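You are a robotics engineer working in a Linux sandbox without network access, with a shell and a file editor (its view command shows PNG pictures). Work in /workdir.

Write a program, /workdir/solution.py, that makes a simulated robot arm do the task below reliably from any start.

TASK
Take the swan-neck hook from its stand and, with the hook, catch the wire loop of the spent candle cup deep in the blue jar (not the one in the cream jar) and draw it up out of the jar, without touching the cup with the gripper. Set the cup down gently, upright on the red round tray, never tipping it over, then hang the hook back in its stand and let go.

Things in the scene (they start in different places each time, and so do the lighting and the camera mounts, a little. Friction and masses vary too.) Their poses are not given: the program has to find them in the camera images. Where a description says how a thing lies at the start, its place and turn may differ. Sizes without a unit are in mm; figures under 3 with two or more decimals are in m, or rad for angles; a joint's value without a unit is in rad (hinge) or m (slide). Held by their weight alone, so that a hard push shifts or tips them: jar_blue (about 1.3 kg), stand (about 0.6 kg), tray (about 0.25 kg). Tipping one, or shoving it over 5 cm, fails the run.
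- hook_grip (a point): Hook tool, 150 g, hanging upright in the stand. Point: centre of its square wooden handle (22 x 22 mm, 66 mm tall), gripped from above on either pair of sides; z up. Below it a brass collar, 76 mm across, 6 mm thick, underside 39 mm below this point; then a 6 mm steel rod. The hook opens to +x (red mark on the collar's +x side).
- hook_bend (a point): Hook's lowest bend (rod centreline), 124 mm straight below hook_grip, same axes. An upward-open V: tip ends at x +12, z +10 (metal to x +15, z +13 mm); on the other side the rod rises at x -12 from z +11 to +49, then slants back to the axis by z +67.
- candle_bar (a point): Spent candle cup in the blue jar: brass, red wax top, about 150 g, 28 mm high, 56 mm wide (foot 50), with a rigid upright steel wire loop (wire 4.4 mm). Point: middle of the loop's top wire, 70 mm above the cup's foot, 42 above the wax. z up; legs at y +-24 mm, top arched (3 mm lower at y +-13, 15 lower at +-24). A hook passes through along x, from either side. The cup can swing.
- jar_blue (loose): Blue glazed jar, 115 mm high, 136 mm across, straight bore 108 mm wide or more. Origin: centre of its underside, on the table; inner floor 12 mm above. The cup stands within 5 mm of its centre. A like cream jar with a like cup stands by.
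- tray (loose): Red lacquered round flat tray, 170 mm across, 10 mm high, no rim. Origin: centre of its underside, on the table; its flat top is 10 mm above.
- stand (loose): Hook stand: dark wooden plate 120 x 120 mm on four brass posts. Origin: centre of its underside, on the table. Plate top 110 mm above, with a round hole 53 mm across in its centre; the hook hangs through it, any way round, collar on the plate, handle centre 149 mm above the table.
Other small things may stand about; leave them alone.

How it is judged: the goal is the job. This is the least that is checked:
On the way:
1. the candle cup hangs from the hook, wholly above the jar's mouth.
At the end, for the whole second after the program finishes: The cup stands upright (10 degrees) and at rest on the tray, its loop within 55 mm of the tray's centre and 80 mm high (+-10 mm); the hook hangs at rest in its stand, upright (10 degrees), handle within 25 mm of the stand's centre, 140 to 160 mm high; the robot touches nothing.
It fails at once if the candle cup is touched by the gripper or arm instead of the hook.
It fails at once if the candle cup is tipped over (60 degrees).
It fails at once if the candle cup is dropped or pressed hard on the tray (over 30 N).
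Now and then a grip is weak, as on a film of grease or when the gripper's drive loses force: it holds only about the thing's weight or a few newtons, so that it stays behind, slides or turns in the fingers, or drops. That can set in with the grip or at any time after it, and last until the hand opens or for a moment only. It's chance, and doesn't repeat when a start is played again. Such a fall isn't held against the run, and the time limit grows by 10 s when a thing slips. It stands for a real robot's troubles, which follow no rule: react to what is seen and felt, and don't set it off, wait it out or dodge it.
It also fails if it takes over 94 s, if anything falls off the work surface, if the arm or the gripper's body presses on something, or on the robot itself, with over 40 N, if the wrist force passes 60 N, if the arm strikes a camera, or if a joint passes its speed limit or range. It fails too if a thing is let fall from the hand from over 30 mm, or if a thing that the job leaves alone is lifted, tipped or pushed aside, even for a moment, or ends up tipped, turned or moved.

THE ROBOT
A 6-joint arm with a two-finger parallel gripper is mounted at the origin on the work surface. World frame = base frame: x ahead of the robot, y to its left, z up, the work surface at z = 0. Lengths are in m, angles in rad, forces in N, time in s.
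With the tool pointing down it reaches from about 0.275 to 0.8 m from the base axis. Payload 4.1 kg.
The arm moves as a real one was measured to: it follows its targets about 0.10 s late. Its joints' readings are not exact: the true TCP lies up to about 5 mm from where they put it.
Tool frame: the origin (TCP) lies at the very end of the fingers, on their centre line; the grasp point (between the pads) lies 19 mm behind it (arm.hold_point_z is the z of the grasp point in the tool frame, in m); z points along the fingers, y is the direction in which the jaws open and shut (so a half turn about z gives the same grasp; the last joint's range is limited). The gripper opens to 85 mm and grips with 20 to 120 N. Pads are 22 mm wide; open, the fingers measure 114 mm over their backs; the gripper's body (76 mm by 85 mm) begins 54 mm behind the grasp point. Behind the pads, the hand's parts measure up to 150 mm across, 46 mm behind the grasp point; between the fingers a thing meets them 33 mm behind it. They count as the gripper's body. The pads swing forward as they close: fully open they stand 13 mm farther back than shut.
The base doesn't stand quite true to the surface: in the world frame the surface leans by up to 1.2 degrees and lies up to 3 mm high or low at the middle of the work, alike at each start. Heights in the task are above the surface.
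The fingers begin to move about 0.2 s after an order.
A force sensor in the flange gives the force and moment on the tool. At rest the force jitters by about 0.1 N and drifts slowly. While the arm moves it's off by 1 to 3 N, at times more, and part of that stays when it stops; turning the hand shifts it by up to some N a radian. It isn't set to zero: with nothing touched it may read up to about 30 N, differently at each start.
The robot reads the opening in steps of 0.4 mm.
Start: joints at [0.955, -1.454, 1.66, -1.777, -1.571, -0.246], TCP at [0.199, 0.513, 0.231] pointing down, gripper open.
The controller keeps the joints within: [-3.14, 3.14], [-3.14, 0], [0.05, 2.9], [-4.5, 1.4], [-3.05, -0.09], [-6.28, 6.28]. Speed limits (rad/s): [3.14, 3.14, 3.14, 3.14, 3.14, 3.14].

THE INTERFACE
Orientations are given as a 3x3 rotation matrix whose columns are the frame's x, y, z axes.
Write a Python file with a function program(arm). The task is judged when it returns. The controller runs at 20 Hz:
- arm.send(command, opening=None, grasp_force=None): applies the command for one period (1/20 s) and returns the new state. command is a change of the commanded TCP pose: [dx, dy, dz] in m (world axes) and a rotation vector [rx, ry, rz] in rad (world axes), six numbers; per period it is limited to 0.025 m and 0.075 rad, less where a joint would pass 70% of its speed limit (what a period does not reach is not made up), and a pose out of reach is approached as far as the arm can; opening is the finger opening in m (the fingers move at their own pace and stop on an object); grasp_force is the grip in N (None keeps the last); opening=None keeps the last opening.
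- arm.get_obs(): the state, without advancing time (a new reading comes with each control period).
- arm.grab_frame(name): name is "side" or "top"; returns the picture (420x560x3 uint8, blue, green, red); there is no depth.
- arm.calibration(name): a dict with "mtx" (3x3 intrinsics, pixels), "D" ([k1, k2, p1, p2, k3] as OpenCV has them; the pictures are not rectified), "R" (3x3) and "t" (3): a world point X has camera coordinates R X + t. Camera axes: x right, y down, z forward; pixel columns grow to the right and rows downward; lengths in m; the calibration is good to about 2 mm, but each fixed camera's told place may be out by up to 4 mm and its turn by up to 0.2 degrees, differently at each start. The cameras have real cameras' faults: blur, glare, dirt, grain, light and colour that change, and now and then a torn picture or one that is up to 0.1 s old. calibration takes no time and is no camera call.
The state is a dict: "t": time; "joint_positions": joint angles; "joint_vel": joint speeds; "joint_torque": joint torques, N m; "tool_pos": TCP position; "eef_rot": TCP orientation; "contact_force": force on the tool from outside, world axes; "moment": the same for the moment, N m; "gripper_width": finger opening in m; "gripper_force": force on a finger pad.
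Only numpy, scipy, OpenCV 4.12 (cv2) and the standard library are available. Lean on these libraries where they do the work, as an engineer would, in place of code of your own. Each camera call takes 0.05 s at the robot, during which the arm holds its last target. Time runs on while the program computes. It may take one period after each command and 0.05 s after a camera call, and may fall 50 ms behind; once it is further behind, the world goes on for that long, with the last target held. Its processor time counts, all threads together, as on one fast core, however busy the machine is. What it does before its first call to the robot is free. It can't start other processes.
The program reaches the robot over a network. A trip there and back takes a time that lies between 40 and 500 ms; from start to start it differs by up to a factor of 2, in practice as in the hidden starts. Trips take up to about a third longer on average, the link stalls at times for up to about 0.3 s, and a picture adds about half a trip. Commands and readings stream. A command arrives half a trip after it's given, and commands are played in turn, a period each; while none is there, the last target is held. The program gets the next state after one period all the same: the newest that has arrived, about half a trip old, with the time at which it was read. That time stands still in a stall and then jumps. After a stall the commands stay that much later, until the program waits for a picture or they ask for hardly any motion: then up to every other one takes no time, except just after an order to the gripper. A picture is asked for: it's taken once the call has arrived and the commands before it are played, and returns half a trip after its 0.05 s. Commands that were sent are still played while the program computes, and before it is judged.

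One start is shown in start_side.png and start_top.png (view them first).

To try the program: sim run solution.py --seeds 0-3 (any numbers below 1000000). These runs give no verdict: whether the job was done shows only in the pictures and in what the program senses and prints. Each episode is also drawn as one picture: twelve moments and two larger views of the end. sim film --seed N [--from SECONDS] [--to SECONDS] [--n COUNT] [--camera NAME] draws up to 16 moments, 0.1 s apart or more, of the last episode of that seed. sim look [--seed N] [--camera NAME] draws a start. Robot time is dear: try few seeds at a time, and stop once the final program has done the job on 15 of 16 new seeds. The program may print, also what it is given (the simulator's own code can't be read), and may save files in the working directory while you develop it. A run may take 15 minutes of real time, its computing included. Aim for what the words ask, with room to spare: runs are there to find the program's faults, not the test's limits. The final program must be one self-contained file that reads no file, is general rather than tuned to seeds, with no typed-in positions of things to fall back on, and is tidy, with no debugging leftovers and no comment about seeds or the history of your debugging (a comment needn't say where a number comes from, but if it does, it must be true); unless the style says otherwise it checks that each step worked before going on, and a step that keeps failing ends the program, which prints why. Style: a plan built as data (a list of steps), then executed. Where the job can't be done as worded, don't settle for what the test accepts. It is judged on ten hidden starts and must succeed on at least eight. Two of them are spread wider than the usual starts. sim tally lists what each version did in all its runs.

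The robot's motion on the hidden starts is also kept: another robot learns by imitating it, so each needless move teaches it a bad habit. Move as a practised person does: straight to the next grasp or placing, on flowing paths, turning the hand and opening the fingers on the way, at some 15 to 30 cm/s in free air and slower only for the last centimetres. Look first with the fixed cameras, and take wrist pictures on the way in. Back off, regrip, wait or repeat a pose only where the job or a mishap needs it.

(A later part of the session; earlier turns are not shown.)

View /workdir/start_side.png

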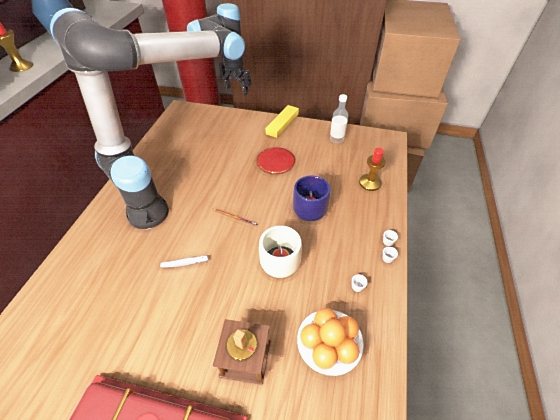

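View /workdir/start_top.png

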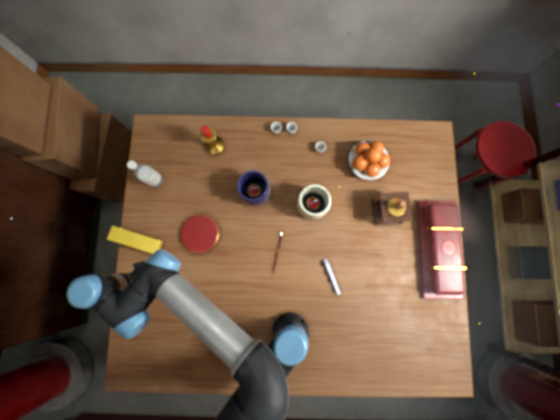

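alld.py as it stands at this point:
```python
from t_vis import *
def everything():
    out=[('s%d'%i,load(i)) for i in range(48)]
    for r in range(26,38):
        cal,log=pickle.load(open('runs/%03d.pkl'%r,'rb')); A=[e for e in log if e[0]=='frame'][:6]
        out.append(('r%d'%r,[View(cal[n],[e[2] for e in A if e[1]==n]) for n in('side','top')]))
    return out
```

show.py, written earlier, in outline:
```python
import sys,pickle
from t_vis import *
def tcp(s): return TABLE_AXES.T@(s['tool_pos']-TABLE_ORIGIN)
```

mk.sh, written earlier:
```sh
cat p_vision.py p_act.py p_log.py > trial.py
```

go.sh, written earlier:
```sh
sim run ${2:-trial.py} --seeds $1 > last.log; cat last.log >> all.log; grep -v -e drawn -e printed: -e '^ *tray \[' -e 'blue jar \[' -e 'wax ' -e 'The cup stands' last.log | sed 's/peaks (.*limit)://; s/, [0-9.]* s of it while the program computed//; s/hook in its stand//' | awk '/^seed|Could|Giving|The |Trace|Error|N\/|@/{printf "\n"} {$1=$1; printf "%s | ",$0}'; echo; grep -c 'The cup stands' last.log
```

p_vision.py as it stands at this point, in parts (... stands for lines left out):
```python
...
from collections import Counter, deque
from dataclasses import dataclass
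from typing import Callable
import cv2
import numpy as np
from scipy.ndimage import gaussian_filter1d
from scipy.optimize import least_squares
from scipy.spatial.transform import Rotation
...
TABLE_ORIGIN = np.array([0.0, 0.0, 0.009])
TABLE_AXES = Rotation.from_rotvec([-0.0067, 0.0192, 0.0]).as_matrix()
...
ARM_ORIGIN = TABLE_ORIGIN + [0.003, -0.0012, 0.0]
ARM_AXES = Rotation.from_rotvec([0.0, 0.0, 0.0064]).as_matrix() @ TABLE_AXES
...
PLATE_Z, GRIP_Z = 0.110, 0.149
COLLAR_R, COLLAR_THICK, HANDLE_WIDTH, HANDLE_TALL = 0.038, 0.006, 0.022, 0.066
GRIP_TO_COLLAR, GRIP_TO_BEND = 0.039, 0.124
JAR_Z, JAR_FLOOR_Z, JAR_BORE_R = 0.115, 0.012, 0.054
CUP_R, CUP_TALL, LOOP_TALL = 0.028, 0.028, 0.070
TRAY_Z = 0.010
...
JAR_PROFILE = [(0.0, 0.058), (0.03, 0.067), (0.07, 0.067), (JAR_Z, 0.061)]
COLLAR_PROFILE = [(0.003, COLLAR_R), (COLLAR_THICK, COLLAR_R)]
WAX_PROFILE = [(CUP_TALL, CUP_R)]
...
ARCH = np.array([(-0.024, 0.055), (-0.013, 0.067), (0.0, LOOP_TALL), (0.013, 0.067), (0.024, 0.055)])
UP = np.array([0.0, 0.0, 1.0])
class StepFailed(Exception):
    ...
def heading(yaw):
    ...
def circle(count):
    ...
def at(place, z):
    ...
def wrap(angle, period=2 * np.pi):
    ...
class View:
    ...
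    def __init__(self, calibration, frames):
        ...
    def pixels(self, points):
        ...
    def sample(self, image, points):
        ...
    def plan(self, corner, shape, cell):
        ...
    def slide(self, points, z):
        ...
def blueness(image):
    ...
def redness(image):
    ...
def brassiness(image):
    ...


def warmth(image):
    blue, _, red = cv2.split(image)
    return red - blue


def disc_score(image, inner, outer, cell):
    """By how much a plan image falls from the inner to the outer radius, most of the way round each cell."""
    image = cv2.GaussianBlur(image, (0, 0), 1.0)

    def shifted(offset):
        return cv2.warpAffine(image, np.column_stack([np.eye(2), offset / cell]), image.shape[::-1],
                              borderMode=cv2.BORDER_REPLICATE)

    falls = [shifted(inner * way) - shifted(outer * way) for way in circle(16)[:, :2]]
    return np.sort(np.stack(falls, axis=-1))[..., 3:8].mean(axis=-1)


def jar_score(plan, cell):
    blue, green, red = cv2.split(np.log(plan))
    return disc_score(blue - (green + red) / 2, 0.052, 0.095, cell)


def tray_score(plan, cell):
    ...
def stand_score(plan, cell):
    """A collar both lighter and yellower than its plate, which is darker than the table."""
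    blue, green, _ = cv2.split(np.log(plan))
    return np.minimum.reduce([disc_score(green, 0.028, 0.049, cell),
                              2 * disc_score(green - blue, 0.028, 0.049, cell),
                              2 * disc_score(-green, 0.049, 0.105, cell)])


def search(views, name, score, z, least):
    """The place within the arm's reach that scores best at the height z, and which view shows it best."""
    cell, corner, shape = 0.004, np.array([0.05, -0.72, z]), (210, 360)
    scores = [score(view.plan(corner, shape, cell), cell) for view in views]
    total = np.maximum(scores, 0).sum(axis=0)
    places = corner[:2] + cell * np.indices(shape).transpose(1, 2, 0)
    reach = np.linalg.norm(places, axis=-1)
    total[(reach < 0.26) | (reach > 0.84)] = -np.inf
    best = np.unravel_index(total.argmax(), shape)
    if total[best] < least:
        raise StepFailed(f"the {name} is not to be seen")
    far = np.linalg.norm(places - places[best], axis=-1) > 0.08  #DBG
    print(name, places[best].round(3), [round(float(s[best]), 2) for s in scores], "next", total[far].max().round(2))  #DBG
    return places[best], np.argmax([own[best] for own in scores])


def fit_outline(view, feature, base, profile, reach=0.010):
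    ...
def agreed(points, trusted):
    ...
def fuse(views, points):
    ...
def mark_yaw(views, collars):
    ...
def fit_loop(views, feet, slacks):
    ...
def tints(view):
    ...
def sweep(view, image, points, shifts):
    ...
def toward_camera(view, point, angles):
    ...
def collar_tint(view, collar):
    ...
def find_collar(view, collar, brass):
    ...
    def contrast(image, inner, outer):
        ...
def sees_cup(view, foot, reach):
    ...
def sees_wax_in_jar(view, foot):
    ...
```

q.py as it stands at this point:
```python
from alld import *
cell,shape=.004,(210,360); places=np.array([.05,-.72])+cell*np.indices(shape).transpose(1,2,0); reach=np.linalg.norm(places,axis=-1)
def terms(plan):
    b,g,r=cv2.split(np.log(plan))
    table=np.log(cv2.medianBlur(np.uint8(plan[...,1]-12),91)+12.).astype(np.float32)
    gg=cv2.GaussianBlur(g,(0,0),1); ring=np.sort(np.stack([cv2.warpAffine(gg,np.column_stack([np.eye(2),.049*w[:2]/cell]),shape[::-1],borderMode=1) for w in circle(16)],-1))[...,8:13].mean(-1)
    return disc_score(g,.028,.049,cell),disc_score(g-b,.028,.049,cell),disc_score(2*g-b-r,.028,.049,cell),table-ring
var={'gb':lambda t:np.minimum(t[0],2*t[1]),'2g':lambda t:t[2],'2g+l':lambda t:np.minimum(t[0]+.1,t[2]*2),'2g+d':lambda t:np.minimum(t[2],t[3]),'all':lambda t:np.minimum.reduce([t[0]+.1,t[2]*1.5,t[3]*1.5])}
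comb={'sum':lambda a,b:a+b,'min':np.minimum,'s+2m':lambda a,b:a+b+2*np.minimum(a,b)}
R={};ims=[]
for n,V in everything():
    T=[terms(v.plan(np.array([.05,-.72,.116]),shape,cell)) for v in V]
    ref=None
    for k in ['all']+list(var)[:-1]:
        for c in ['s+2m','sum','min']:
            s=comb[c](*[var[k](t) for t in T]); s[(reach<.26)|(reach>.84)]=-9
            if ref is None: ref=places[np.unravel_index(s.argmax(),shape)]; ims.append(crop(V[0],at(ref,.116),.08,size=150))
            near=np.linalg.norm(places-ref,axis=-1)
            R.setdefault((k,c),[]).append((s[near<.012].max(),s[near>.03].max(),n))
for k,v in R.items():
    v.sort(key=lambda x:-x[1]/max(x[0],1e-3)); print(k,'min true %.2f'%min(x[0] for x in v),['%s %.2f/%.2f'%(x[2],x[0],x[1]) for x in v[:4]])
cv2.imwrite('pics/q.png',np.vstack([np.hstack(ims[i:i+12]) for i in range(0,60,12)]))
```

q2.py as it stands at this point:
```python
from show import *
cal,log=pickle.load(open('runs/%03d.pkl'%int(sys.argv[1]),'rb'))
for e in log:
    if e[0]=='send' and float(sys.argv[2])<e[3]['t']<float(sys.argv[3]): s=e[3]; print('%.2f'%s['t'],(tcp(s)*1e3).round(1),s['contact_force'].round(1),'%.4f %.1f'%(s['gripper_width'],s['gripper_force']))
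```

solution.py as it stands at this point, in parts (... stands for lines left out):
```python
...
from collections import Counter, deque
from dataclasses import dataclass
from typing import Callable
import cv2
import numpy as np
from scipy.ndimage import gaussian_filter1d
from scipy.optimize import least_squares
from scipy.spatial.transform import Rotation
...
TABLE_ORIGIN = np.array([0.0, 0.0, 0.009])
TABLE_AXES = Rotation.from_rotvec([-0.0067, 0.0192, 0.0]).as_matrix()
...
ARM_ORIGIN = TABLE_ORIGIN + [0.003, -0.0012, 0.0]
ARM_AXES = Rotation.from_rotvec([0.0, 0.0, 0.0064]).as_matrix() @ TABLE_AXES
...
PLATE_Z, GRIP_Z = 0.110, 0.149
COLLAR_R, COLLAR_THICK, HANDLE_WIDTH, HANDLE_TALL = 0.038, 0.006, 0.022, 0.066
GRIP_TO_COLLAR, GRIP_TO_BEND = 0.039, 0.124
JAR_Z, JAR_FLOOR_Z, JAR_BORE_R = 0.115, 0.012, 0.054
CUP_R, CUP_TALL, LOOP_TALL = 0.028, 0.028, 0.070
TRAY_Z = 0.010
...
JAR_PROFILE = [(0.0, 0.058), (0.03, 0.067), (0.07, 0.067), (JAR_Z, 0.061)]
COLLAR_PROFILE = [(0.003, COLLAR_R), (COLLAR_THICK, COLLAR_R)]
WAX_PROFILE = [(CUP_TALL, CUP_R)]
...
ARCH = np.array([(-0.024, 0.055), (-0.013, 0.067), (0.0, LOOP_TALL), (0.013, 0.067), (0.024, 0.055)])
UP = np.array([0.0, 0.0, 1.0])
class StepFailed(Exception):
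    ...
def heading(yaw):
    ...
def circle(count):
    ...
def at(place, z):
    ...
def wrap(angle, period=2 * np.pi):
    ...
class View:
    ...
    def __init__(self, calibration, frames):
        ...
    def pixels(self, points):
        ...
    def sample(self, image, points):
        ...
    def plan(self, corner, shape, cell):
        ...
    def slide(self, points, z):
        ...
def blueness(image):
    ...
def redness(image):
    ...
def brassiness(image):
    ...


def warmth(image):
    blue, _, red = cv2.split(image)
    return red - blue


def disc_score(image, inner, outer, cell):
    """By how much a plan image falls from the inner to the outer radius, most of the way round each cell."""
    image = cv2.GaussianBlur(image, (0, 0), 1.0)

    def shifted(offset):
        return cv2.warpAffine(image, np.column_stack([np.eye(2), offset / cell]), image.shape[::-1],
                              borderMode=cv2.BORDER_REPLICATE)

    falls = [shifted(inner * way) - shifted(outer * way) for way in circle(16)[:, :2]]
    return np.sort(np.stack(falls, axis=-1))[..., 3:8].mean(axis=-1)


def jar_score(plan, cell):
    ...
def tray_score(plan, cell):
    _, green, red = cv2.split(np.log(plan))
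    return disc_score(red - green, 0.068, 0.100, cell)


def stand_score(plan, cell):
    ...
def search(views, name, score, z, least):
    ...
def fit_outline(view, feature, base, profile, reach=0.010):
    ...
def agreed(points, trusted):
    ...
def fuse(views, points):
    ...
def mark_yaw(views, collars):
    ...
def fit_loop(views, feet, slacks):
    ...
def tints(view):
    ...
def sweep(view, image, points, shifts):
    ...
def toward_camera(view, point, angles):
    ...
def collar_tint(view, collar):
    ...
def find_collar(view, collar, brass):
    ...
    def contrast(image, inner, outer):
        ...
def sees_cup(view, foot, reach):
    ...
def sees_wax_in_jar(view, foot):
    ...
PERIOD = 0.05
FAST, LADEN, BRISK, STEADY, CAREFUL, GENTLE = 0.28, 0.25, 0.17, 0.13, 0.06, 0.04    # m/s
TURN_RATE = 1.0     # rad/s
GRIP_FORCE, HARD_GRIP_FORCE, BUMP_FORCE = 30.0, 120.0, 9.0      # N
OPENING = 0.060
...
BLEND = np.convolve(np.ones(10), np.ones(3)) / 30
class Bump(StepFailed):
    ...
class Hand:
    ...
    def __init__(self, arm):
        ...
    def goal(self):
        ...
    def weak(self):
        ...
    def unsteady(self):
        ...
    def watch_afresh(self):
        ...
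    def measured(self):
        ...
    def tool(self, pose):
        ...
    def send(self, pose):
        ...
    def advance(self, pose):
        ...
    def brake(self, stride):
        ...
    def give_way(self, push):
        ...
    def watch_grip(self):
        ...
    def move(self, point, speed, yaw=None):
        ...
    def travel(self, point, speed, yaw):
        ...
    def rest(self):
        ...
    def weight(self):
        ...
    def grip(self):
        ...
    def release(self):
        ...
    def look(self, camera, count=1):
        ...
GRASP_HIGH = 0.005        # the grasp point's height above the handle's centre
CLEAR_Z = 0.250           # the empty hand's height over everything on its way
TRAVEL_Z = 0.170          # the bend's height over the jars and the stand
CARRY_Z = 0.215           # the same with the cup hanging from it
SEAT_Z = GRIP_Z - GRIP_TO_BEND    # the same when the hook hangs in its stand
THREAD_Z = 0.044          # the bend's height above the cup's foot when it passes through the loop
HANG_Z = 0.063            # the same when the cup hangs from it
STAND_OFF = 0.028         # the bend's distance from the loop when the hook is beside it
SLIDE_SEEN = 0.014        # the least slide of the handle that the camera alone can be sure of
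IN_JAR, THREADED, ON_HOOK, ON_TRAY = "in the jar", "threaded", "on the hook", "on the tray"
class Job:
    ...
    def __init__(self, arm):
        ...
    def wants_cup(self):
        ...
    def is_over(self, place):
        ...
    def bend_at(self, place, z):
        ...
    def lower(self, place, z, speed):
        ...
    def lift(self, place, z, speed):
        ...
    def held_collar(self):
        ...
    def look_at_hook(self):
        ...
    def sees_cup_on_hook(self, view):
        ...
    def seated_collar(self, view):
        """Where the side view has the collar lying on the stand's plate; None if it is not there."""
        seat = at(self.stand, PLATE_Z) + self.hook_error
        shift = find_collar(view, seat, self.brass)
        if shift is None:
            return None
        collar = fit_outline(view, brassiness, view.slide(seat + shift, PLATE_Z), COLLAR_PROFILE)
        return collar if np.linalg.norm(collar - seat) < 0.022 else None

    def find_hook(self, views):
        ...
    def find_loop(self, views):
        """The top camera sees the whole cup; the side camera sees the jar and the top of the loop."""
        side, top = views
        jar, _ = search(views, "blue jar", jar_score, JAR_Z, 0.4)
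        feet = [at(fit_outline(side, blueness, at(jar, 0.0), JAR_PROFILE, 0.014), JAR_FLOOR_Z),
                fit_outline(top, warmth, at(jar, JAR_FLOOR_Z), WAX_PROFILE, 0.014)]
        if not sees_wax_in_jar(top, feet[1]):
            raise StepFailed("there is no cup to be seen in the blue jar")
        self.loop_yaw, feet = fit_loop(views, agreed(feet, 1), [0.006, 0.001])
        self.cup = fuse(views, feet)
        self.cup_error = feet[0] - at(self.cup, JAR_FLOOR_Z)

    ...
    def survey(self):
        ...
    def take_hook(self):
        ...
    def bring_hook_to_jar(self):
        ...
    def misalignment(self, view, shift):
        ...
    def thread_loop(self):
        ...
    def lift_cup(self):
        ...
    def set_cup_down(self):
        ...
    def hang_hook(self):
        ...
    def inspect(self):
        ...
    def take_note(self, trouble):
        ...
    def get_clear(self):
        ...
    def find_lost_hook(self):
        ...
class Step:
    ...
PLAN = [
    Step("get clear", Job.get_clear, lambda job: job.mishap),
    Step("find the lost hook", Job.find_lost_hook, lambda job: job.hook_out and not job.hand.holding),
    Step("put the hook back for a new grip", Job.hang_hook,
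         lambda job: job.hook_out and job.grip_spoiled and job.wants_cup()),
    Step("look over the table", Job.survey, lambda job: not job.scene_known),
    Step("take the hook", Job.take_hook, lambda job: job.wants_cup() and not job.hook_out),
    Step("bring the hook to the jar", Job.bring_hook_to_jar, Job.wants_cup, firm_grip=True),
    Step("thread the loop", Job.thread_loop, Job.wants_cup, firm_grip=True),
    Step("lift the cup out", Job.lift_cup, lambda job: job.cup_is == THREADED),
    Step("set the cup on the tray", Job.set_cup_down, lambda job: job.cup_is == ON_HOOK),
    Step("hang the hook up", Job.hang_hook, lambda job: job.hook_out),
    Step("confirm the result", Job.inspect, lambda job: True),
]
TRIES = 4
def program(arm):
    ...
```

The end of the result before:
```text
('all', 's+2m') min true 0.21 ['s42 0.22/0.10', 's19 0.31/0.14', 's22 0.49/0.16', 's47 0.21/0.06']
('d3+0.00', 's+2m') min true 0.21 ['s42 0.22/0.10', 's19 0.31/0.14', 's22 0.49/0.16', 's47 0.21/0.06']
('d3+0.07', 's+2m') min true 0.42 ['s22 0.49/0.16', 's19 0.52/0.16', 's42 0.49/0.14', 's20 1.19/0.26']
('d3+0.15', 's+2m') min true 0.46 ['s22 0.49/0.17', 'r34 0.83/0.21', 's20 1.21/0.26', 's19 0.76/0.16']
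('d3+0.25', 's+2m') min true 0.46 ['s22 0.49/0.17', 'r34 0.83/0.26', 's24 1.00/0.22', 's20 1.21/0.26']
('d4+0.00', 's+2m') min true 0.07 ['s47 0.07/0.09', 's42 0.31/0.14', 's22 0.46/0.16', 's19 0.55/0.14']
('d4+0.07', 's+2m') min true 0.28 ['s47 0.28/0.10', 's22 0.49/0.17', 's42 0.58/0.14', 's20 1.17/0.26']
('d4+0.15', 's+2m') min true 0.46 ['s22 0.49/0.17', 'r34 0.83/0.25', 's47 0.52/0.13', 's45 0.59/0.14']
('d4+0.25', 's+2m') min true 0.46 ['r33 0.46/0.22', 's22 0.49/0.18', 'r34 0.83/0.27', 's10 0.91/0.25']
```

```bash
cd /workdir; python3 - <<'E'
def rep(s,a,b):
    assert s.count(a)==1,(s.count(a),a); return s.replace(a,b)
s=open('p_vision.py').read()
a=s.index('    """A collar both'); b=s.index("def search")
s=s[:a]+'''    """A collar yellower than its plate and no darker, on a plate no lighter than the table."""
    blue, green, red = cv2.split(np.log(plan))
    levels = cv2.convertScaleAbs(plan[..., 1])
    plate, table = (np.log1p(cv2.medianBlur(levels, int(span / cell) | 1).astype(np.float32)) for span in (0.125, 0.365))
    return np.minimum.reduce([1.5 * disc_score(2 * green - blue - red, 0.028, 0.049, cell),
                              disc_score(green, 0.028, 0.049, cell) + 0.1,
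                              1.5 * (table - plate) + 0.15])


'''.replace("    plate, table = (np.log1p(cv2.medianBlur(levels, int(span / cell) | 1).astype(np.float32)) for span in (0.125, 0.365))","    plate, table = (np.log(cv2.medianBlur(levels, int(span / cell) | 1).astype(np.float32))\n                    for span in (0.125, 0.365))")+s[b:]
s=rep(s,"    total = np.maximum(scores, 0).sum(axis=0)\n","    total = sum(scores) + 2 * np.minimum(*scores)       # look-alikes at other heights show in one view only\n")
open('p_vision.py','w').write(s)
E
cat > q.py <<'E'
from alld import *
import io,contextlib,re,p_vision
rows=[];ims=[]
for n,V in everything():
    side,top=V; f=io.StringIO()
    with contextlib.redirect_stdout(f):
        st,k=search(V,'',stand_score,.116,-1); jar,_=search(V,'',jar_score,.115,-1); tr,_=search(V,'',tray_score,.01,-1)
        col=[fit_outline(v,brassiness,at(st,PLATE_Z),COLLAR_PROFILE) for v in V]
        feet=[at(fit_outline(side,blueness,at(jar,0.),JAR_PROFILE,.014),JAR_FLOOR_Z),fit_outline(top,warmth,at(jar,JAR_FLOOR_Z),WAX_PROFILE,.014)]
        sees_wax_in_jar(top,feet[1])
    L=f.getvalue().split('\n'); m=[]
    for l in L[:3]:
        a,b,c=map(float,re.search(r'\[(\S+), (\S+)\] next (\S+)',l).groups()); m+=[a+b+2*min(a,b),c]
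    ly,ft=fit_loop(V,agreed(feet,1),[.006,.001]); l1=fit_loop(V[:1],feet[:1],[.006])[0]; l2=fit_loop(V[1:],feet[1:],[.001])[0]
    rows.append(m+[float(L[3].split()[1]),np.linalg.norm(col[0]-col[1])*1e3,np.linalg.norm(feet[0]-feet[1])*1e3,np.linalg.norm(ft[0]-ft[1])*1e3,*np.degrees([mark_yaw(V,col),ly,wrap(l1-ly,np.pi),wrap(l2-ly,np.pi)])])
    if max(abs(rows[-1][-1]),abs(rows[-1][-2]))>12 or rows[-1][8]>12 or rows[-1][7]>12:
        print(n,np.round(rows[-1],2)); ims.append(np.vstack([crop(v,c+.05*UP,.06,[ring(c+.028*UP,.028),c+heading(ly+np.pi/2)*ARCH[:,:1]+ARCH[:,1:]*UP],200) for v,c in zip(V,ft)]))
R=np.array(rows); np.set_printoptions(suppress=True,linewidth=200)
print('stand next jar next tray next wax dcol dfeet dfeet2 mark loop dside dtop');print(R.min(0).round(2));print(R.max(0).round(2));print([(R[:,i+1]/R[:,i]).max().round(2) for i in(0,2,4)])
cv2.imwrite('pics/q.png',np.hstack(ims))
E
python3 q.py
```

View /workdir/pics/q.png

```text
s22 [  0.48   0.17   1.5    0.61   1.2    0.2    0.32   3.03   3.23   7.66
 -34.    12.     0.    24.  ]
s40 [  1.38   0.17   3.19   0.76   1.64   0.2    0.41  10.45  12.71   8.29
 -24.     6.     3.     0.  ]
s47 [  0.5    0.13   2.47   1.24   1.57   0.32   0.39  10.3   14.42  10.32
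  -4.   -33.     3.    -6.  ]
r28 [  1.85   0.19   2.76   1.01   1.84   0.3    0.42   6.63   4.08   7.39
 -18.    69.    -3.    12.  ]
r29 [ 1.69  0.14  2.7   0.97  1.82  0.1   0.29  6.51 15.85 12.11 22.   60.
 -3.    9.  ]
r34 [  0.83   0.25   2.64   1.2    1.33   0.36   0.36  12.04   8.36   6.24
 -10.   -21.     0.    -3.  ]
stand next jar next tray next wax dcol dfeet dfeet2 mark loop dside dtop
[  0.45   0.08   1.5    0.55   0.41   0.1    0.19   1.33   0.81   0.78 -40.   -72.    -9.    -6.  ]
[ 2.21  0.32  3.61  1.4   2.37  0.56  0.59 12.04 15.85 16.42 52.   81.    6.   24.  ]
[np.float64(0.35), np.float64(0.67), np.float64(0.59)]
```

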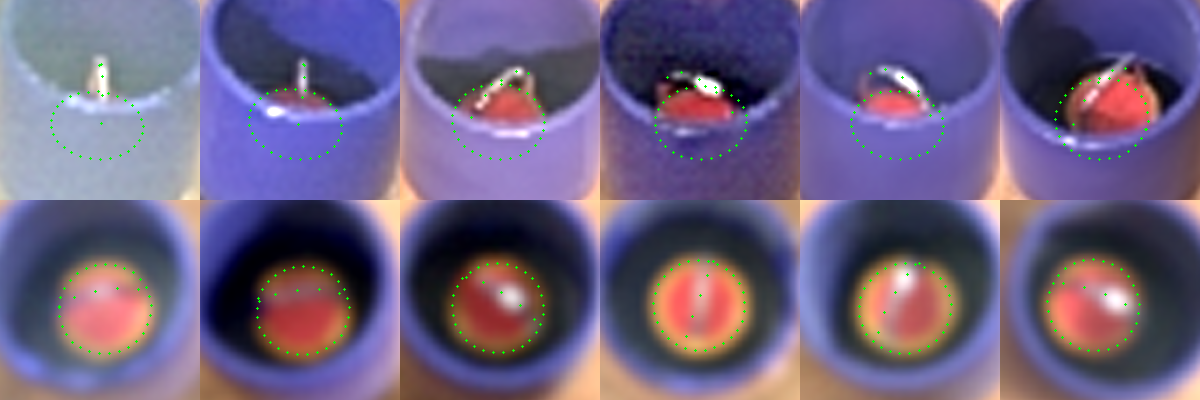

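```bash
cd /workdir; cat > q.py <<'E'
from alld import *
import io,contextlib,re,p_vision
src=open('p_vision.py').read(); src=src[src.index('def disc_score'):src.index('def jar_score')]
D=everything()
for rk in('3:8','2:6','1:4','0:3'):
    ns=dict(vars(p_vision)); exec(src.replace('3:8',rk),ns); out=[]
    def ts(plan,cell):
        _,g,r=cv2.split(np.log(plan)); return ns['disc_score'](r-g,.068,.1,cell)
    for n,V in D:
        f=io.StringIO()
        with contextlib.redirect_stdout(f): search(V,'',ts,.01,-9)
        a,b,c=map(float,re.search(r'\[(\S+), (\S+)\] next (\S+)',f.getvalue()).groups()); t=a+b+2*min(a,b); out.append((round(c/t,2),n,a,b,c))
    print(rk,sorted(out)[::-1][:4],min(o[2]+o[3]+2*min(o[2:4]) for o in out))
res=[]
for n,V in D:
    side,top=V
    with contextlib.redirect_stdout(io.StringIO()): st,k=search(V,'',stand_score,.116,-1); jar,_=search(V,'',jar_score,.115,-1)
    col=[fit_outline(v,brassiness,at(st,PLATE_Z),COLLAR_PROFILE) for v in V]
    feet=[at(fit_outline(side,blueness,at(jar,0.),JAR_PROFILE,.014),JAR_FLOOR_Z),fit_outline(top,warmth,at(jar,JAR_FLOOR_Z),WAX_PROFILE,.014)]
    ly,ft=fit_loop(V,feet,[.006,.001]); d=col[0]-col[1]
    res.append(np.r_[(feet[0]-feet[1]-d)[:2],(ft[0]-ft[1]-d)[:2],((ft[0]+feet[0])/2-ft[1]-d)[:2],(ft[0]-feet[0])[:2]]*1e3)
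print(np.mean(res,0).round(1),np.std(res,0).round(1),np.abs(res).max(0).round(1))
E
python3 q.py
```

```text
3:8 [(0.59, 's45', 0.35, 0.02, 0.24), (0.48, 's20', 0.4, 0.11, 0.35), (0.37, 's34', 0.45, 0.35, 0.56), (0.33, 'r36', 0.31, 0.63, 0.51)] 0.41
2:6 [(0.48, 's45', 0.3, 0.01, 0.16), (0.24, 's20', 0.41, 0.03, 0.12), (0.22, 's11', 0.31, 0.02, 0.08), (0.2, 'r36', 0.17, 0.52, 0.21)] 0.33
1:4 [(0.48, 's45', 0.24, -0.01, 0.1), (0.15, 's32', 0.13, 0.5, 0.13), (0.13, 's11', 0.31, 0.0, 0.04), (0.11, 'r32', 0.31, 0.32, 0.14)] 0.21
0:3 [(0.71, 's45', 0.13, -0.02, 0.05), (0.1, 's11', 0.31, 0.0, 0.03), (0.06, 'r32', 0.3, 0.3, 0.07), (0.04, 's29', 0.34, 0.26, 0.05)] 0.07
[ 0.  -0.5  0.1 -2.  -0.2 -1.2  0.5 -1.5] [2.6 2.9 2.1 3.1 2.1 2.7 2.4 2.7] [ 7.2 10.   7.  10.7  7.   8.5  6.   6. ]
```

```bash
cd /workdir; python3 - <<'E'
def rep(s,a,b):
    assert s.count(a)==1,(s.count(a),a); return s.replace(a,b)
s=open('p_vision.py').read()
s=rep(s,'''def disc_score(image, inner, outer, cell):
    """By how much a plan image falls from the inner to the outer radius, most of the way round each cell."""''','''def disc_score(image, inner, outer, cell, ranks=slice(3, 8)):
    """By how much a plan image falls from the inner to the outer radius, most of the way round each cell.

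    The falls in 16 directions are sorted, least first, and those of the given ranks averaged.
    """''')
s=rep(s,"[..., 3:8]","[..., ranks]")
s=rep(s,"0.068, 0.100, cell)","0.068, 0.100, cell, ranks=slice(2, 6))")
open('p_vision.py','w').write(s)
s=open('p_act.py').read()
s=rep(s,'''        return collar if np.linalg.norm(collar - seat) < 0.022 else None
''','''        is_brass = collar_tint(view, collar)[0] > 0.6 * self.brass[0]
        return collar if is_brass and np.linalg.norm(collar - seat) < 0.022 else None
''')
s=rep(s,"JAR_Z, 0.4)","JAR_Z, 0.6)")
open('p_act.py','w').write(s)
E
sh mk.sh; cat > q.py <<'E'
import pickle,solution as S,numpy as np
res=[];rat=[]
for r in range(11,44):
    cal,log=pickle.load(open('runs/%03d.pkl'%r,'rb')); sc=[e[2] for e in log if e[0]=='note' and e[1]=='scene'][0]
    A=[e for e in log if e[0]=='frame' and e[1]=='side']; j=S.Job.__new__(S.Job); j.stand=sc['st']; j.hook_error=sc['col'][0]-S.at(sc['st'],.11)
    j.brass=S.collar_tint(S.View(cal['side'],[e[2] for e in A[:3]]),sc['col'][0])
    res.append([j.seated_collar(S.View(cal['side'],[A[k][2]])) is not None for k in(3,-1)])
    rat.append(S.collar_tint(S.View(cal['side'],[A[-1][2]]),sc['col'][0])[0]/j.brass[0])
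print('hook away -> seen:',[11+i for i,r in enumerate(res) if r[0]],'hook back -> seen:',sum(r[1] for r in res),'of',len(res),min(rat))
E
python3 q.py; for s in 2001 2004 3000-3007; do sim run solution.py --seeds $s; done | tee f2.log | sed 's/peaks (.*limit)://' | grep -v -e printed -e drawn
```

```text
hook away -> seen: [38, 39] hook back -> seen: 33 of 33 0.960018
seed 2001: ran (25.72 s, 0.16 s of it while the program computed)
   {'wrist_N': 3.57, 'joint_speed': 0.39}
    The cup stands on the tray and the hook hangs in its stand.
1 run
seed 2004: ran (23.3 s, 0.18 s of it while the program computed)
   {'wrist_N': 3.41, 'joint_speed': 0.18}
    The cup stands on the tray and the hook hangs in its stand.
1 run
seed 3000: ran (25.49 s, 0.18 s of it while the program computed)
   {'wrist_N': 4.7, 'joint_speed': 0.25}
    The cup stands on the tray and the hook hangs in its stand.
seed 3001: ran (25.78 s, 0.19 s of it while the program computed)
   {'wrist_N': 4.64, 'joint_speed': 0.27}
    The cup stands on the tray and the hook hangs in its stand.
seed 3002: ran (26.49 s, 0.19 s of it while the program computed)
   {'wrist_N': 4.49, 'joint_speed': 0.37}
    The cup stands on the tray and the hook hangs in its stand.
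seed 3003: ran (26.52 s, 0.19 s of it while the program computed)
   {'wrist_N': 3.37, 'joint_speed': 0.27}
    The cup stands on the tray and the hook hangs in its stand.
seed 3004: ran (23.92 s, 0.21 s of it while the program computed)
   {'wrist_N': 3.91, 'joint_speed': 0.19}
    The cup stands on the tray and the hook hangs in its stand.
seed 3005: ran (26.87 s, 0.19 s of it while the program computed)
   {'wrist_N': 3.72, 'joint_speed': 0.39}
    The cup stands on the tray and the hook hangs in its stand.
seed 3006: ran (24.76 s, 0.19 s of it while the program computed)
   {'wrist_N': 3.53, 'joint_speed': 0.27}
    The cup stands on the tray and the hook hangs in its stand.
seed 3007: ran (24.32 s, 0.17 s of it while the program computed)
   {'wrist_N': 3.51, 'joint_speed': 0.42}
    The cup stands on the tray and the hook hangs in its stand.
8 run
```

```bash
cd /workdir; sim run solution.py --seeds 3008-3015 | tee -a f2.log | sed 's/peaks (.*limit)://' | grep -v -e printed -e drawn; sim tally | tail -4
python3 - <<'E'
import cv2,glob,numpy as np
fs=[sorted(glob.glob('pics/film_*_%d.png'%s))[-1] for s in range(3000,3016)]
ims=[cv2.imread(f)[675:] for f in fs]
ims=[np.hstack([i[130:330,110:490],i[110:430,770:1070][::1][:320].copy()[:0]]) if 0 else np.hstack([cv2.resize(i[120:320,110:490],(456,240))[:,:],cv2.resize(i[110:430,770:1070],(225,240))]) for i in ims]
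big=[cv2.resize(cv2.imread(f)[675:][100:430,760:1080],None,fx=1.5,fy=1.5,interpolation=cv2.INTER_CUBIC) for f in fs]
cv2.imwrite('pics/q.png',np.vstack([np.hstack(big[i:i+4]) for i in range(0,16,4)]))
E
```

View /workdir/pics/q.png

```text
seed 3008: ran (26.62 s, 0.17 s of it while the program computed)
   {'wrist_N': 3.31, 'joint_speed': 0.4}
    The cup stands on the tray and the hook hangs in its stand.
seed 3009: ran (23.23 s, 0.17 s of it while the program computed)
   {'wrist_N': 3.6, 'joint_speed': 0.24}
    The cup stands on the tray and the hook hangs in its stand.
seed 3010: ran (25.67 s, 0.17 s of it while the program computed)
   {'wrist_N': 3.52, 'joint_speed': 0.23}
    The cup stands on the tray and the hook hangs in its stand.
seed 3011: ran (26.93 s, 0.16 s of it while the program computed)
   {'wrist_N': 3.2, 'joint_speed': 0.23}
    The cup stands on the tray and the hook hangs in its stand.
seed 3012: ran (23.61 s, 0.19 s of it while the program computed)
   {'wrist_N': 3.73, 'joint_speed': 0.27}
    The cup stands on the tray and the hook hangs in its stand.
seed 3013: ran (26.97 s, 0.19 s of it while the program computed)
   {'wrist_N': 3.73, 'joint_speed': 0.41}
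    The cup stands on the tray and the hook hangs in its stand.
seed 3014: ran (23.41 s, 0.42 s of it while the program computed)
   {'wrist_N': 3.13, 'joint_speed': 0.27}
    Could not lift the cup out: the cup did not come up with the hook.
    Could not look over the table: there is no cup to be seen in the blue jar.
    Could not look over the table: there is no cup to be seen in the blue jar.
    Could not look over the table: there is no cup to be seen in the blue jar.
    Could not look over the table: there is no cup to be seen in the blue jar.
    Giving up after 4 tries.
seed 3015: ran (22.73 s, 0.17 s of it while the program computed)
   {'wrist_N': 3.6, 'joint_speed': 0.18}
    The cup stands on the tray and the hook hangs in its stand.
8 run
version 17, turn.py: 2 runs, on seeds 13-14; peak wrist force 3 N, highest fall 2 mm, largest shift of a thing to be left alone 0 mm
version 18, solution.py: 8 runs, on seeds 2000-2007; peak wrist force 4 N, highest fall 3 mm, largest shift of a thing to be left alone 0 mm
version 19, grab.py: 30 runs, on seeds 300-329; peak wrist force 0 N, highest fall 0 mm, largest shift of a thing to be left alone 0 mm
version 20, solution.py as it stands: 18 runs, on seeds 2001,2004,3000-3015; peak wrist force 5 N, highest fall 2 mm, largest shift of a thing to be left alone 0 mm
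```

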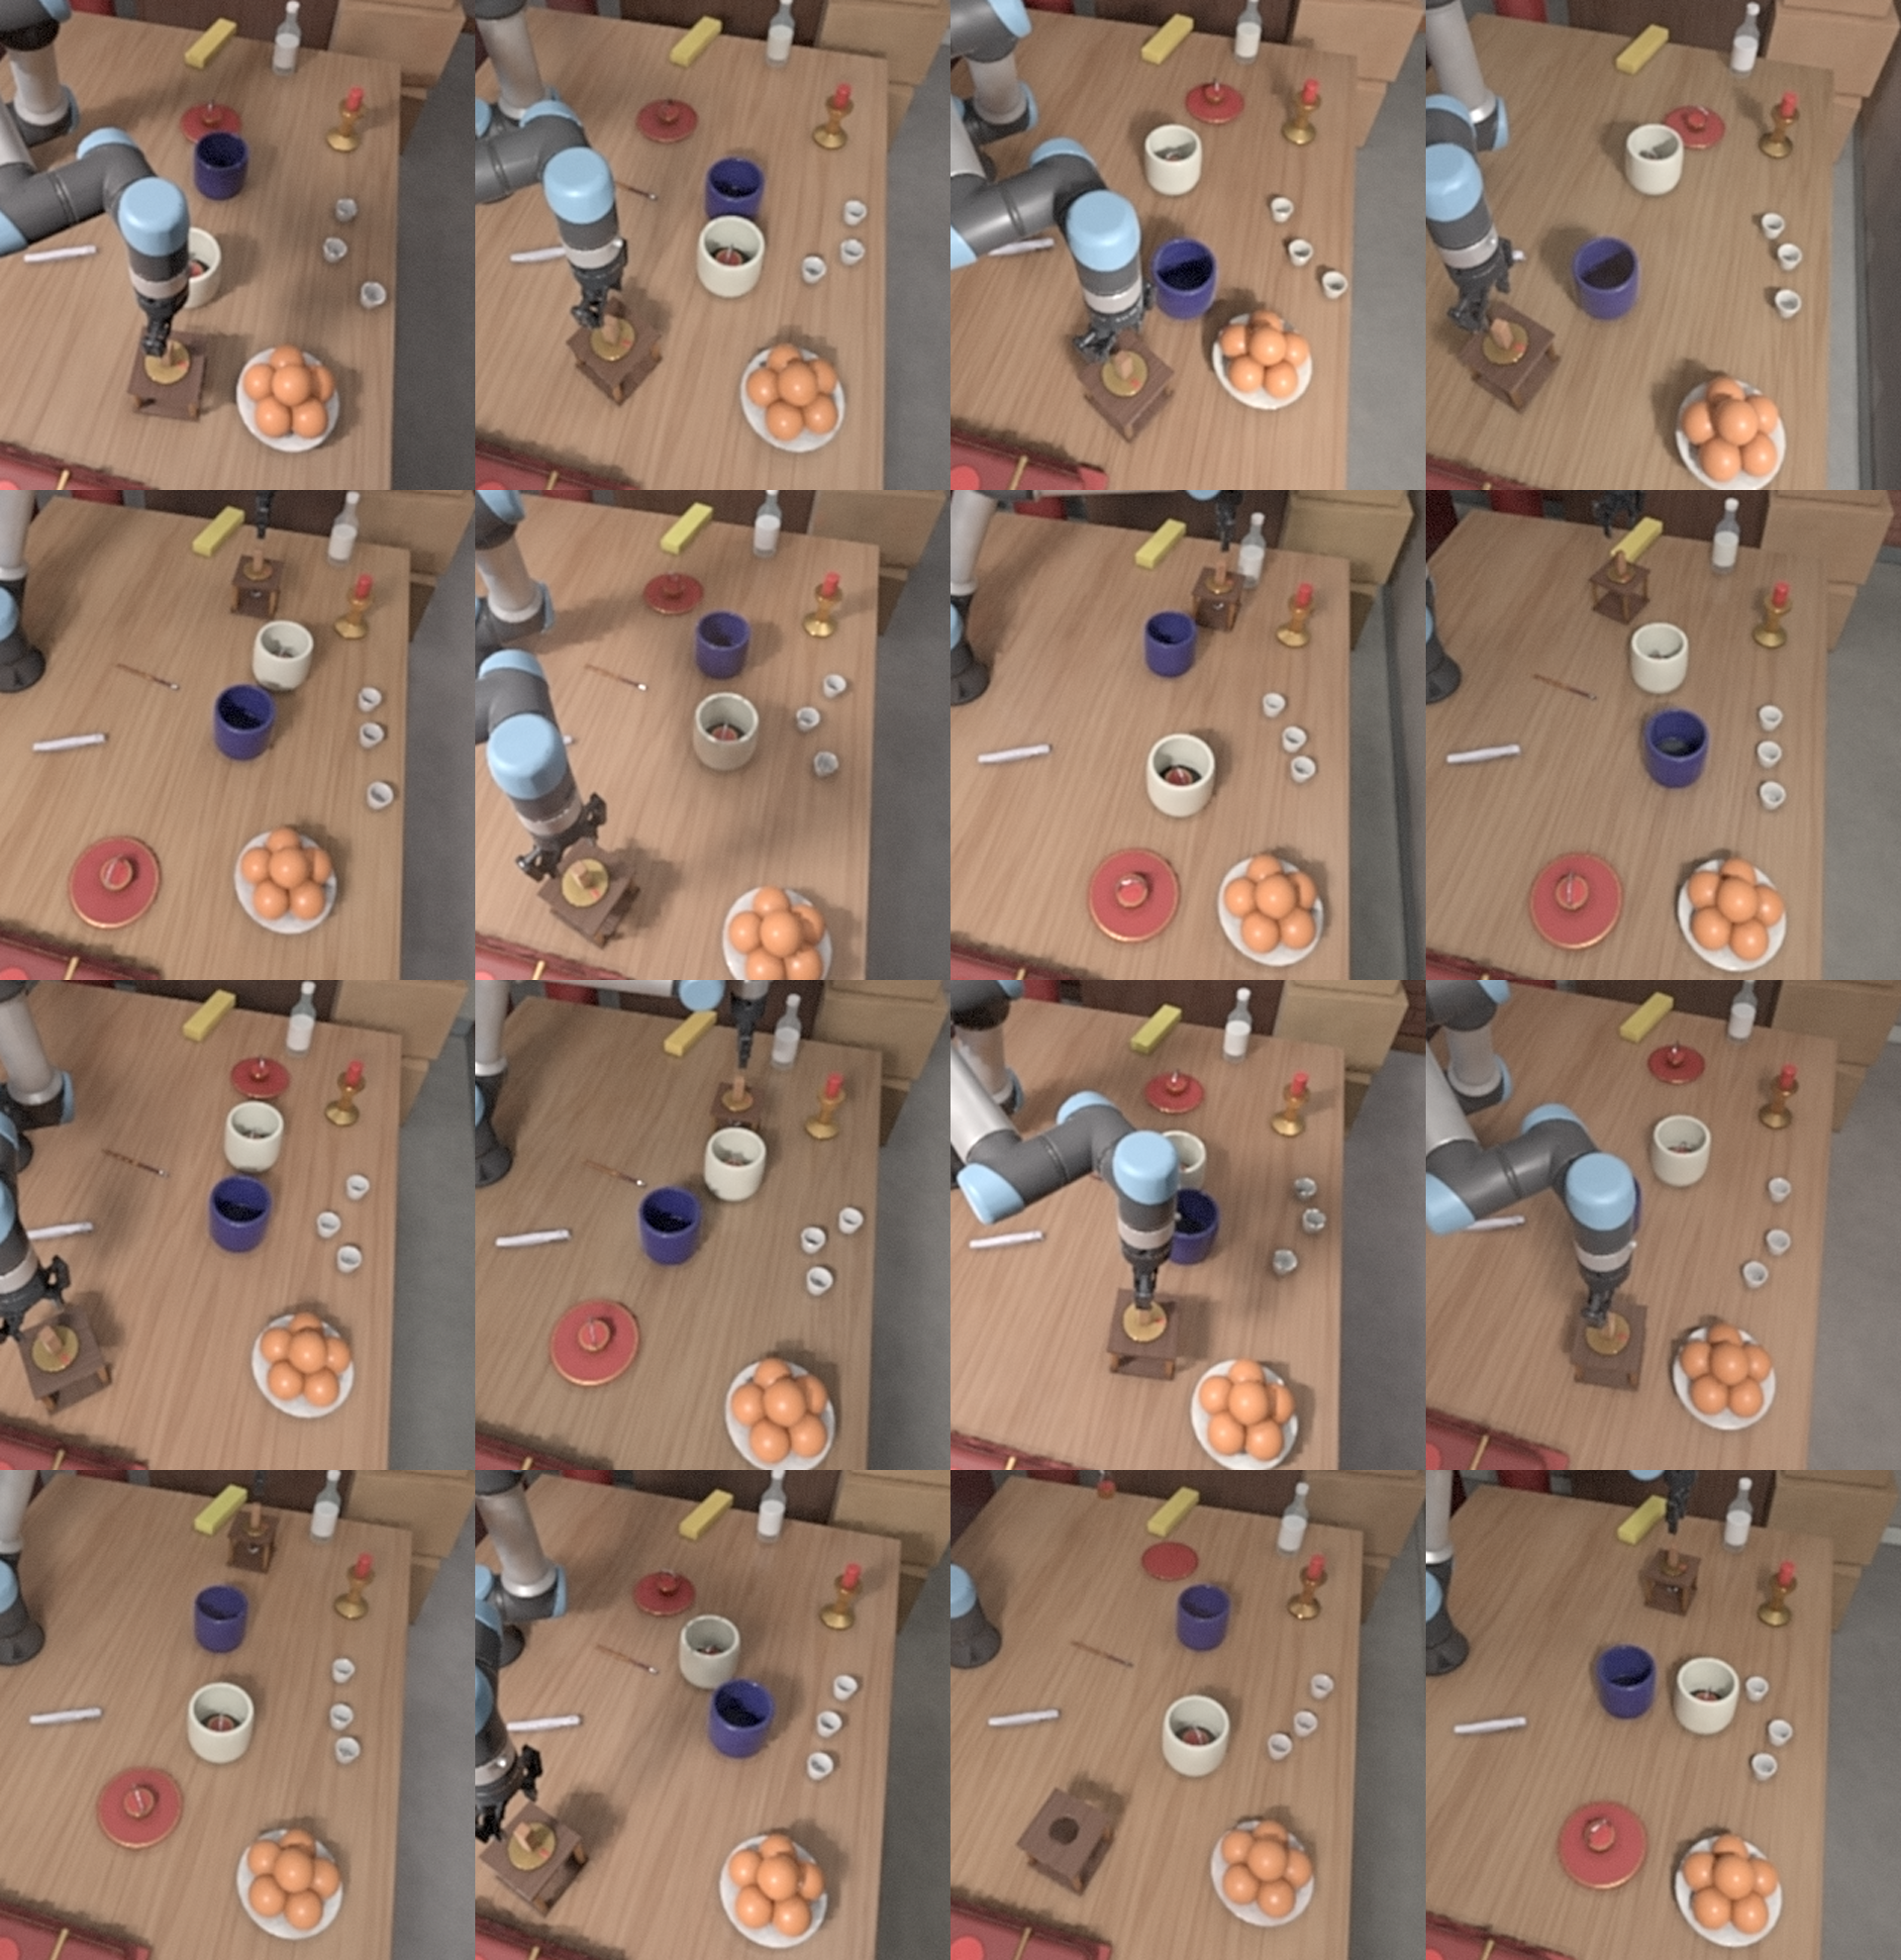

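```bash
cd /workdir; sh go.sh 3014; python3 show.py 44
```

View /workdir/pics/frames.png

```text

seed 3014: ran (23.67 s) | {'wrist_N': 3.13, 'joint_speed': 0.27} | [ 0.43 -0.42] [0.18, 0.4] next 0.19 | scene [ 0.431 -0.418] [0.547 0.196] [ -2. -15.] [-2. 0.] [-3. 1.] | collar [1. 0.2 6. ] 0.24 | miss [0. 6.] | collar [ 12.9 1.9 -40.5] 0.23 | collar [ 13.9 2. -39. ] 0.23 | cup [ -0. -20. 0.] 0.07 | cup [ -0. -20. 0.] 0.07 | 
Could not lift the cup out: the cup did not come up with the hook. | 
Could not look over the table: there is no cup to be seen in the blue jar. | 
Could not look over the table: there is no cup to be seen in the blue jar. | 
Could not look over the table: there is no cup to be seen in the blue jar. | 
Could not look over the table: there is no cup to be seen in the blue jar. | 
Giving up after 4 tries. | runs/044.pkl | 
1.31:0N/85 6.66:30N/22 | 
look over@0.0 scene@1.3 take the @1.3 bring the@6.8 thread th@10.7 lift the @12.2 get clear@15.3 look over@15.3 get clear@18.8 look over@18.8 get clear@19.9 look over@19.9 get clear@21.1 look over@21.1 | 1 run | 
0
```

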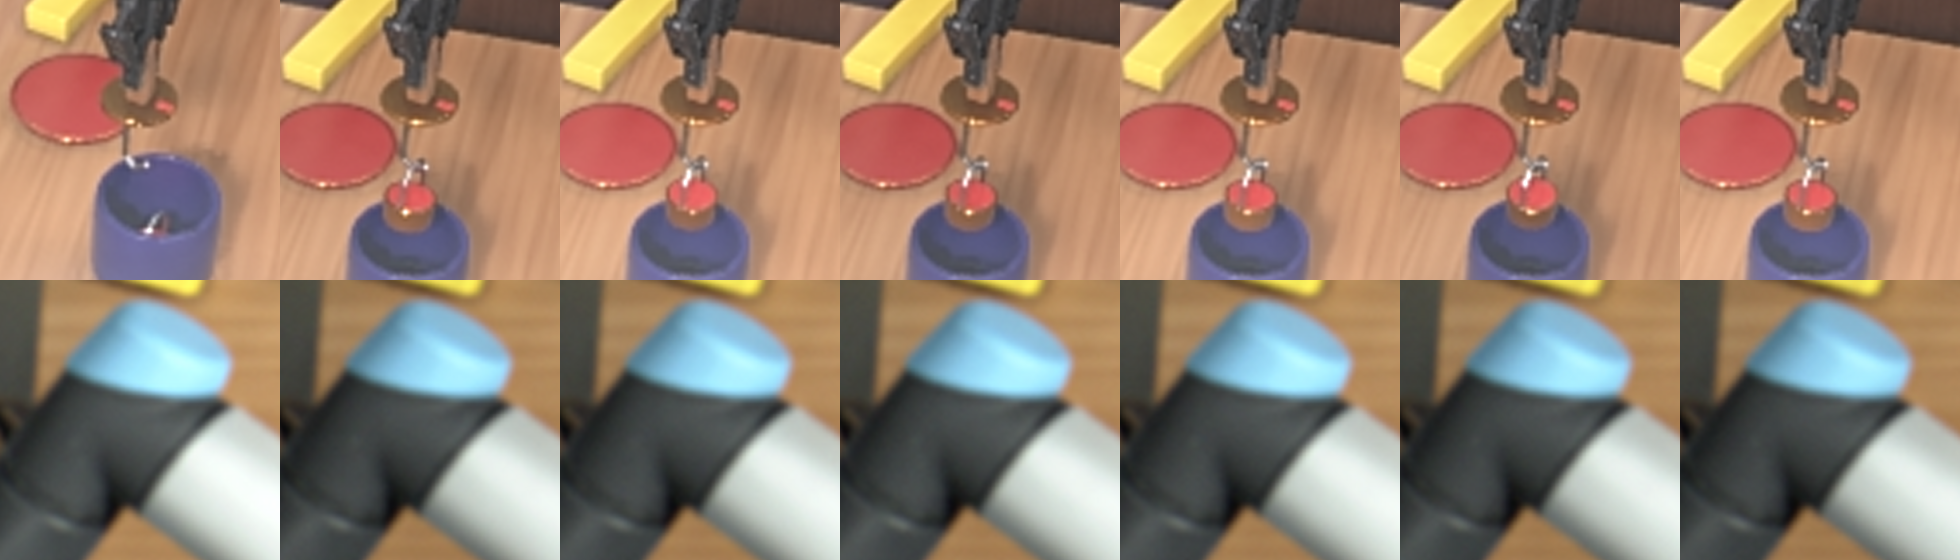

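```bash
cd /workdir; cat > q.py <<'E'
from show import *
R={}
for r in [0]+list(range(11,45)):
    cal,log=pickle.load(open('runs/%03d.pkl'%r,'rb')); sc=[e[2] for e in log if e[0]=='note' and e[1]=='scene'][0]; err=sc['col'][0]-at(sc['st'],PLATE_Z)
    A=[e for e in log if e[0]=='frame' and e[1]=='side']; brass=collar_tint(View(cal['side'],[e[2] for e in A[:3]]),sc['col'][0]); last=None
    for e in A[3:]:
        p=tcp(e[3])
        if not .02<e[3]['gripper_width']<.024 or (last is not None and np.linalg.norm(p-last)<.005) or p[1]>.5 and p[0]<.25: continue
        last=p; view=View(cal['side'],[e[2]]); collar=p+(.0187-.044)*UP+err
        across=toward_camera(view,collar,np.pi/2)
        shifts=np.array([s*across-d*UP for s in np.arange(-.014,.0141,.001) for d in np.arange(-.021,.056,.0015)])
        spokes=toward_camera(view,collar,np.linspace(-2,2,31)); edge=collar+COLLAR_R*spokes
        y,red=cv2.split(tints(view)); light=np.log(view.image.sum(axis=2))
        con=lambda im,a,b:sweep(view,im,edge+a*spokes,shifts)-sweep(view,im,edge+b*spokes,shifts)
        ed=np.tanh(abs(con(light,-.001,.002))/.1).mean(1); wide=np.tanh(abs(con(light,-.004,.005))/.15).mean(1)
        for dz in(0,.1,.2):
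            lk=np.minimum(y,brass[0]+.15)-1.5*np.maximum(abs(red-brass[1])-dz,0); bi=np.tanh(con(lk,-.004,.006)/.2).mean(1)
            for nm,s in(('old',bi*(.25+.75*ed)),('e',bi*ed),('b+.3',(bi+.3)*ed),('b+.6',(bi+.6)*ed),('w',(bi+.3)*(ed+wide)/2),('w0',bi*(ed+wide)/2)):
                d=-shifts[:,2]; R.setdefault((dz,nm),[]).append((s[d<.018].max(),s[d>.024].max(),r,d[np.where(d<.018,s,-9).argmax()]*1e3))
for k,v in R.items():
    v.sort(key=lambda x:-x[1]/x[0]); a=np.array(v); print(k,len(v),'min %.2f maxfalse %.2f drop %.1f+-%.1f'%(a[:,0].min(),a[:,1].max(),a[:,3].mean(),a[:,3].std()),['%d:%.2f'%(x[2],x[1]/x[0]) for x in v[:5]])
E
python3 q.py
```

```text
(0, 'old') 90 min 0.16 maxfalse 0.55 drop 1.6+-5.2 ['44:1.40', '44:1.01', '22:0.90', '38:0.87', '0:0.81']
(0, 'e') 90 min 0.12 maxfalse 0.51 drop 1.5+-5.2 ['44:1.39', '38:0.83', '22:0.83', '44:0.79', '0:0.77']
(0, 'b+.3') 90 min 0.34 maxfalse 0.75 drop 1.0+-4.9 ['38:0.83', '44:0.83', '22:0.82', '0:0.78', '44:0.68']
(0, 'b+.6') 90 min 0.50 maxfalse 0.98 drop 0.9+-4.9 ['38:0.84', '0:0.79', '22:0.78', '44:0.69', '0:0.66']
(0, 'w') 90 min 0.33 maxfalse 0.78 drop 1.3+-5.2 ['38:0.89', '22:0.89', '44:0.84', '0:0.76', '44:0.72']
(0, 'w0') 90 min 0.13 maxfalse 0.52 drop 1.8+-5.3 ['44:1.34', '38:0.88', '22:0.88', '44:0.82', '0:0.74']
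(0.1, 'old') 90 min 0.24 maxfalse 0.53 drop 1.8+-4.9 ['0:0.87', '38:0.86', '0:0.84', '44:0.84', '25:0.78']
(0.1, 'e') 90 min 0.21 maxfalse 0.49 drop 1.6+-4.9 ['38:0.82', '0:0.79', '0:0.78', '25:0.67', '44:0.65']
(0.1, 'b+.3') 90 min 0.33 maxfalse 0.73 drop 1.5+-4.9 ['38:0.83', '0:0.80', '0:0.67', '25:0.66', '41:0.64']
(0.1, 'b+.6') 90 min 0.44 maxfalse 0.96 drop 1.2+-4.7 ['38:0.83', '0:0.81', '41:0.72', '13:0.70', '22:0.67']
(0.1, 'w') 90 min 0.33 maxfalse 0.72 drop 1.7+-4.9 ['38:0.89', '0:0.80', '0:0.77', '22:0.77', '25:0.71']
(0.1, 'w0') 90 min 0.20 maxfalse 0.48 drop 2.0+-4.8 ['38:0.88', '0:0.80', '0:0.77', '25:0.72', '44:0.66']
(0.2, 'old') 90 min 0.24 maxfalse 0.55 drop 1.7+-4.9 ['0:1.05', '38:0.86', '0:0.83', '29:0.81', '44:0.72']
(0.2, 'e') 90 min 0.19 maxfalse 0.51 drop 1.6+-4.9 ['0:0.92', '38:0.83', '0:0.78', '29:0.68', '0:0.60']
(0.2, 'b+.3') 90 min 0.33 maxfalse 0.75 drop 1.5+-4.8 ['38:0.84', '0:0.80', '0:0.73', '29:0.65', '41:0.64']
(0.2, 'b+.6') 90 min 0.44 maxfalse 0.98 drop 1.3+-4.8 ['38:0.84', '0:0.80', '41:0.72', '13:0.71', '0:0.66']
(0.2, 'w') 90 min 0.32 maxfalse 0.75 drop 1.8+-4.9 ['38:0.90', '0:0.87', '0:0.76', '41:0.69', '29:0.67']
(0.2, 'w0') 90 min 0.19 maxfalse 0.49 drop 2.0+-4.9 ['0:0.98', '38:0.89', '0:0.75', '29:0.69', '25:0.65']
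```

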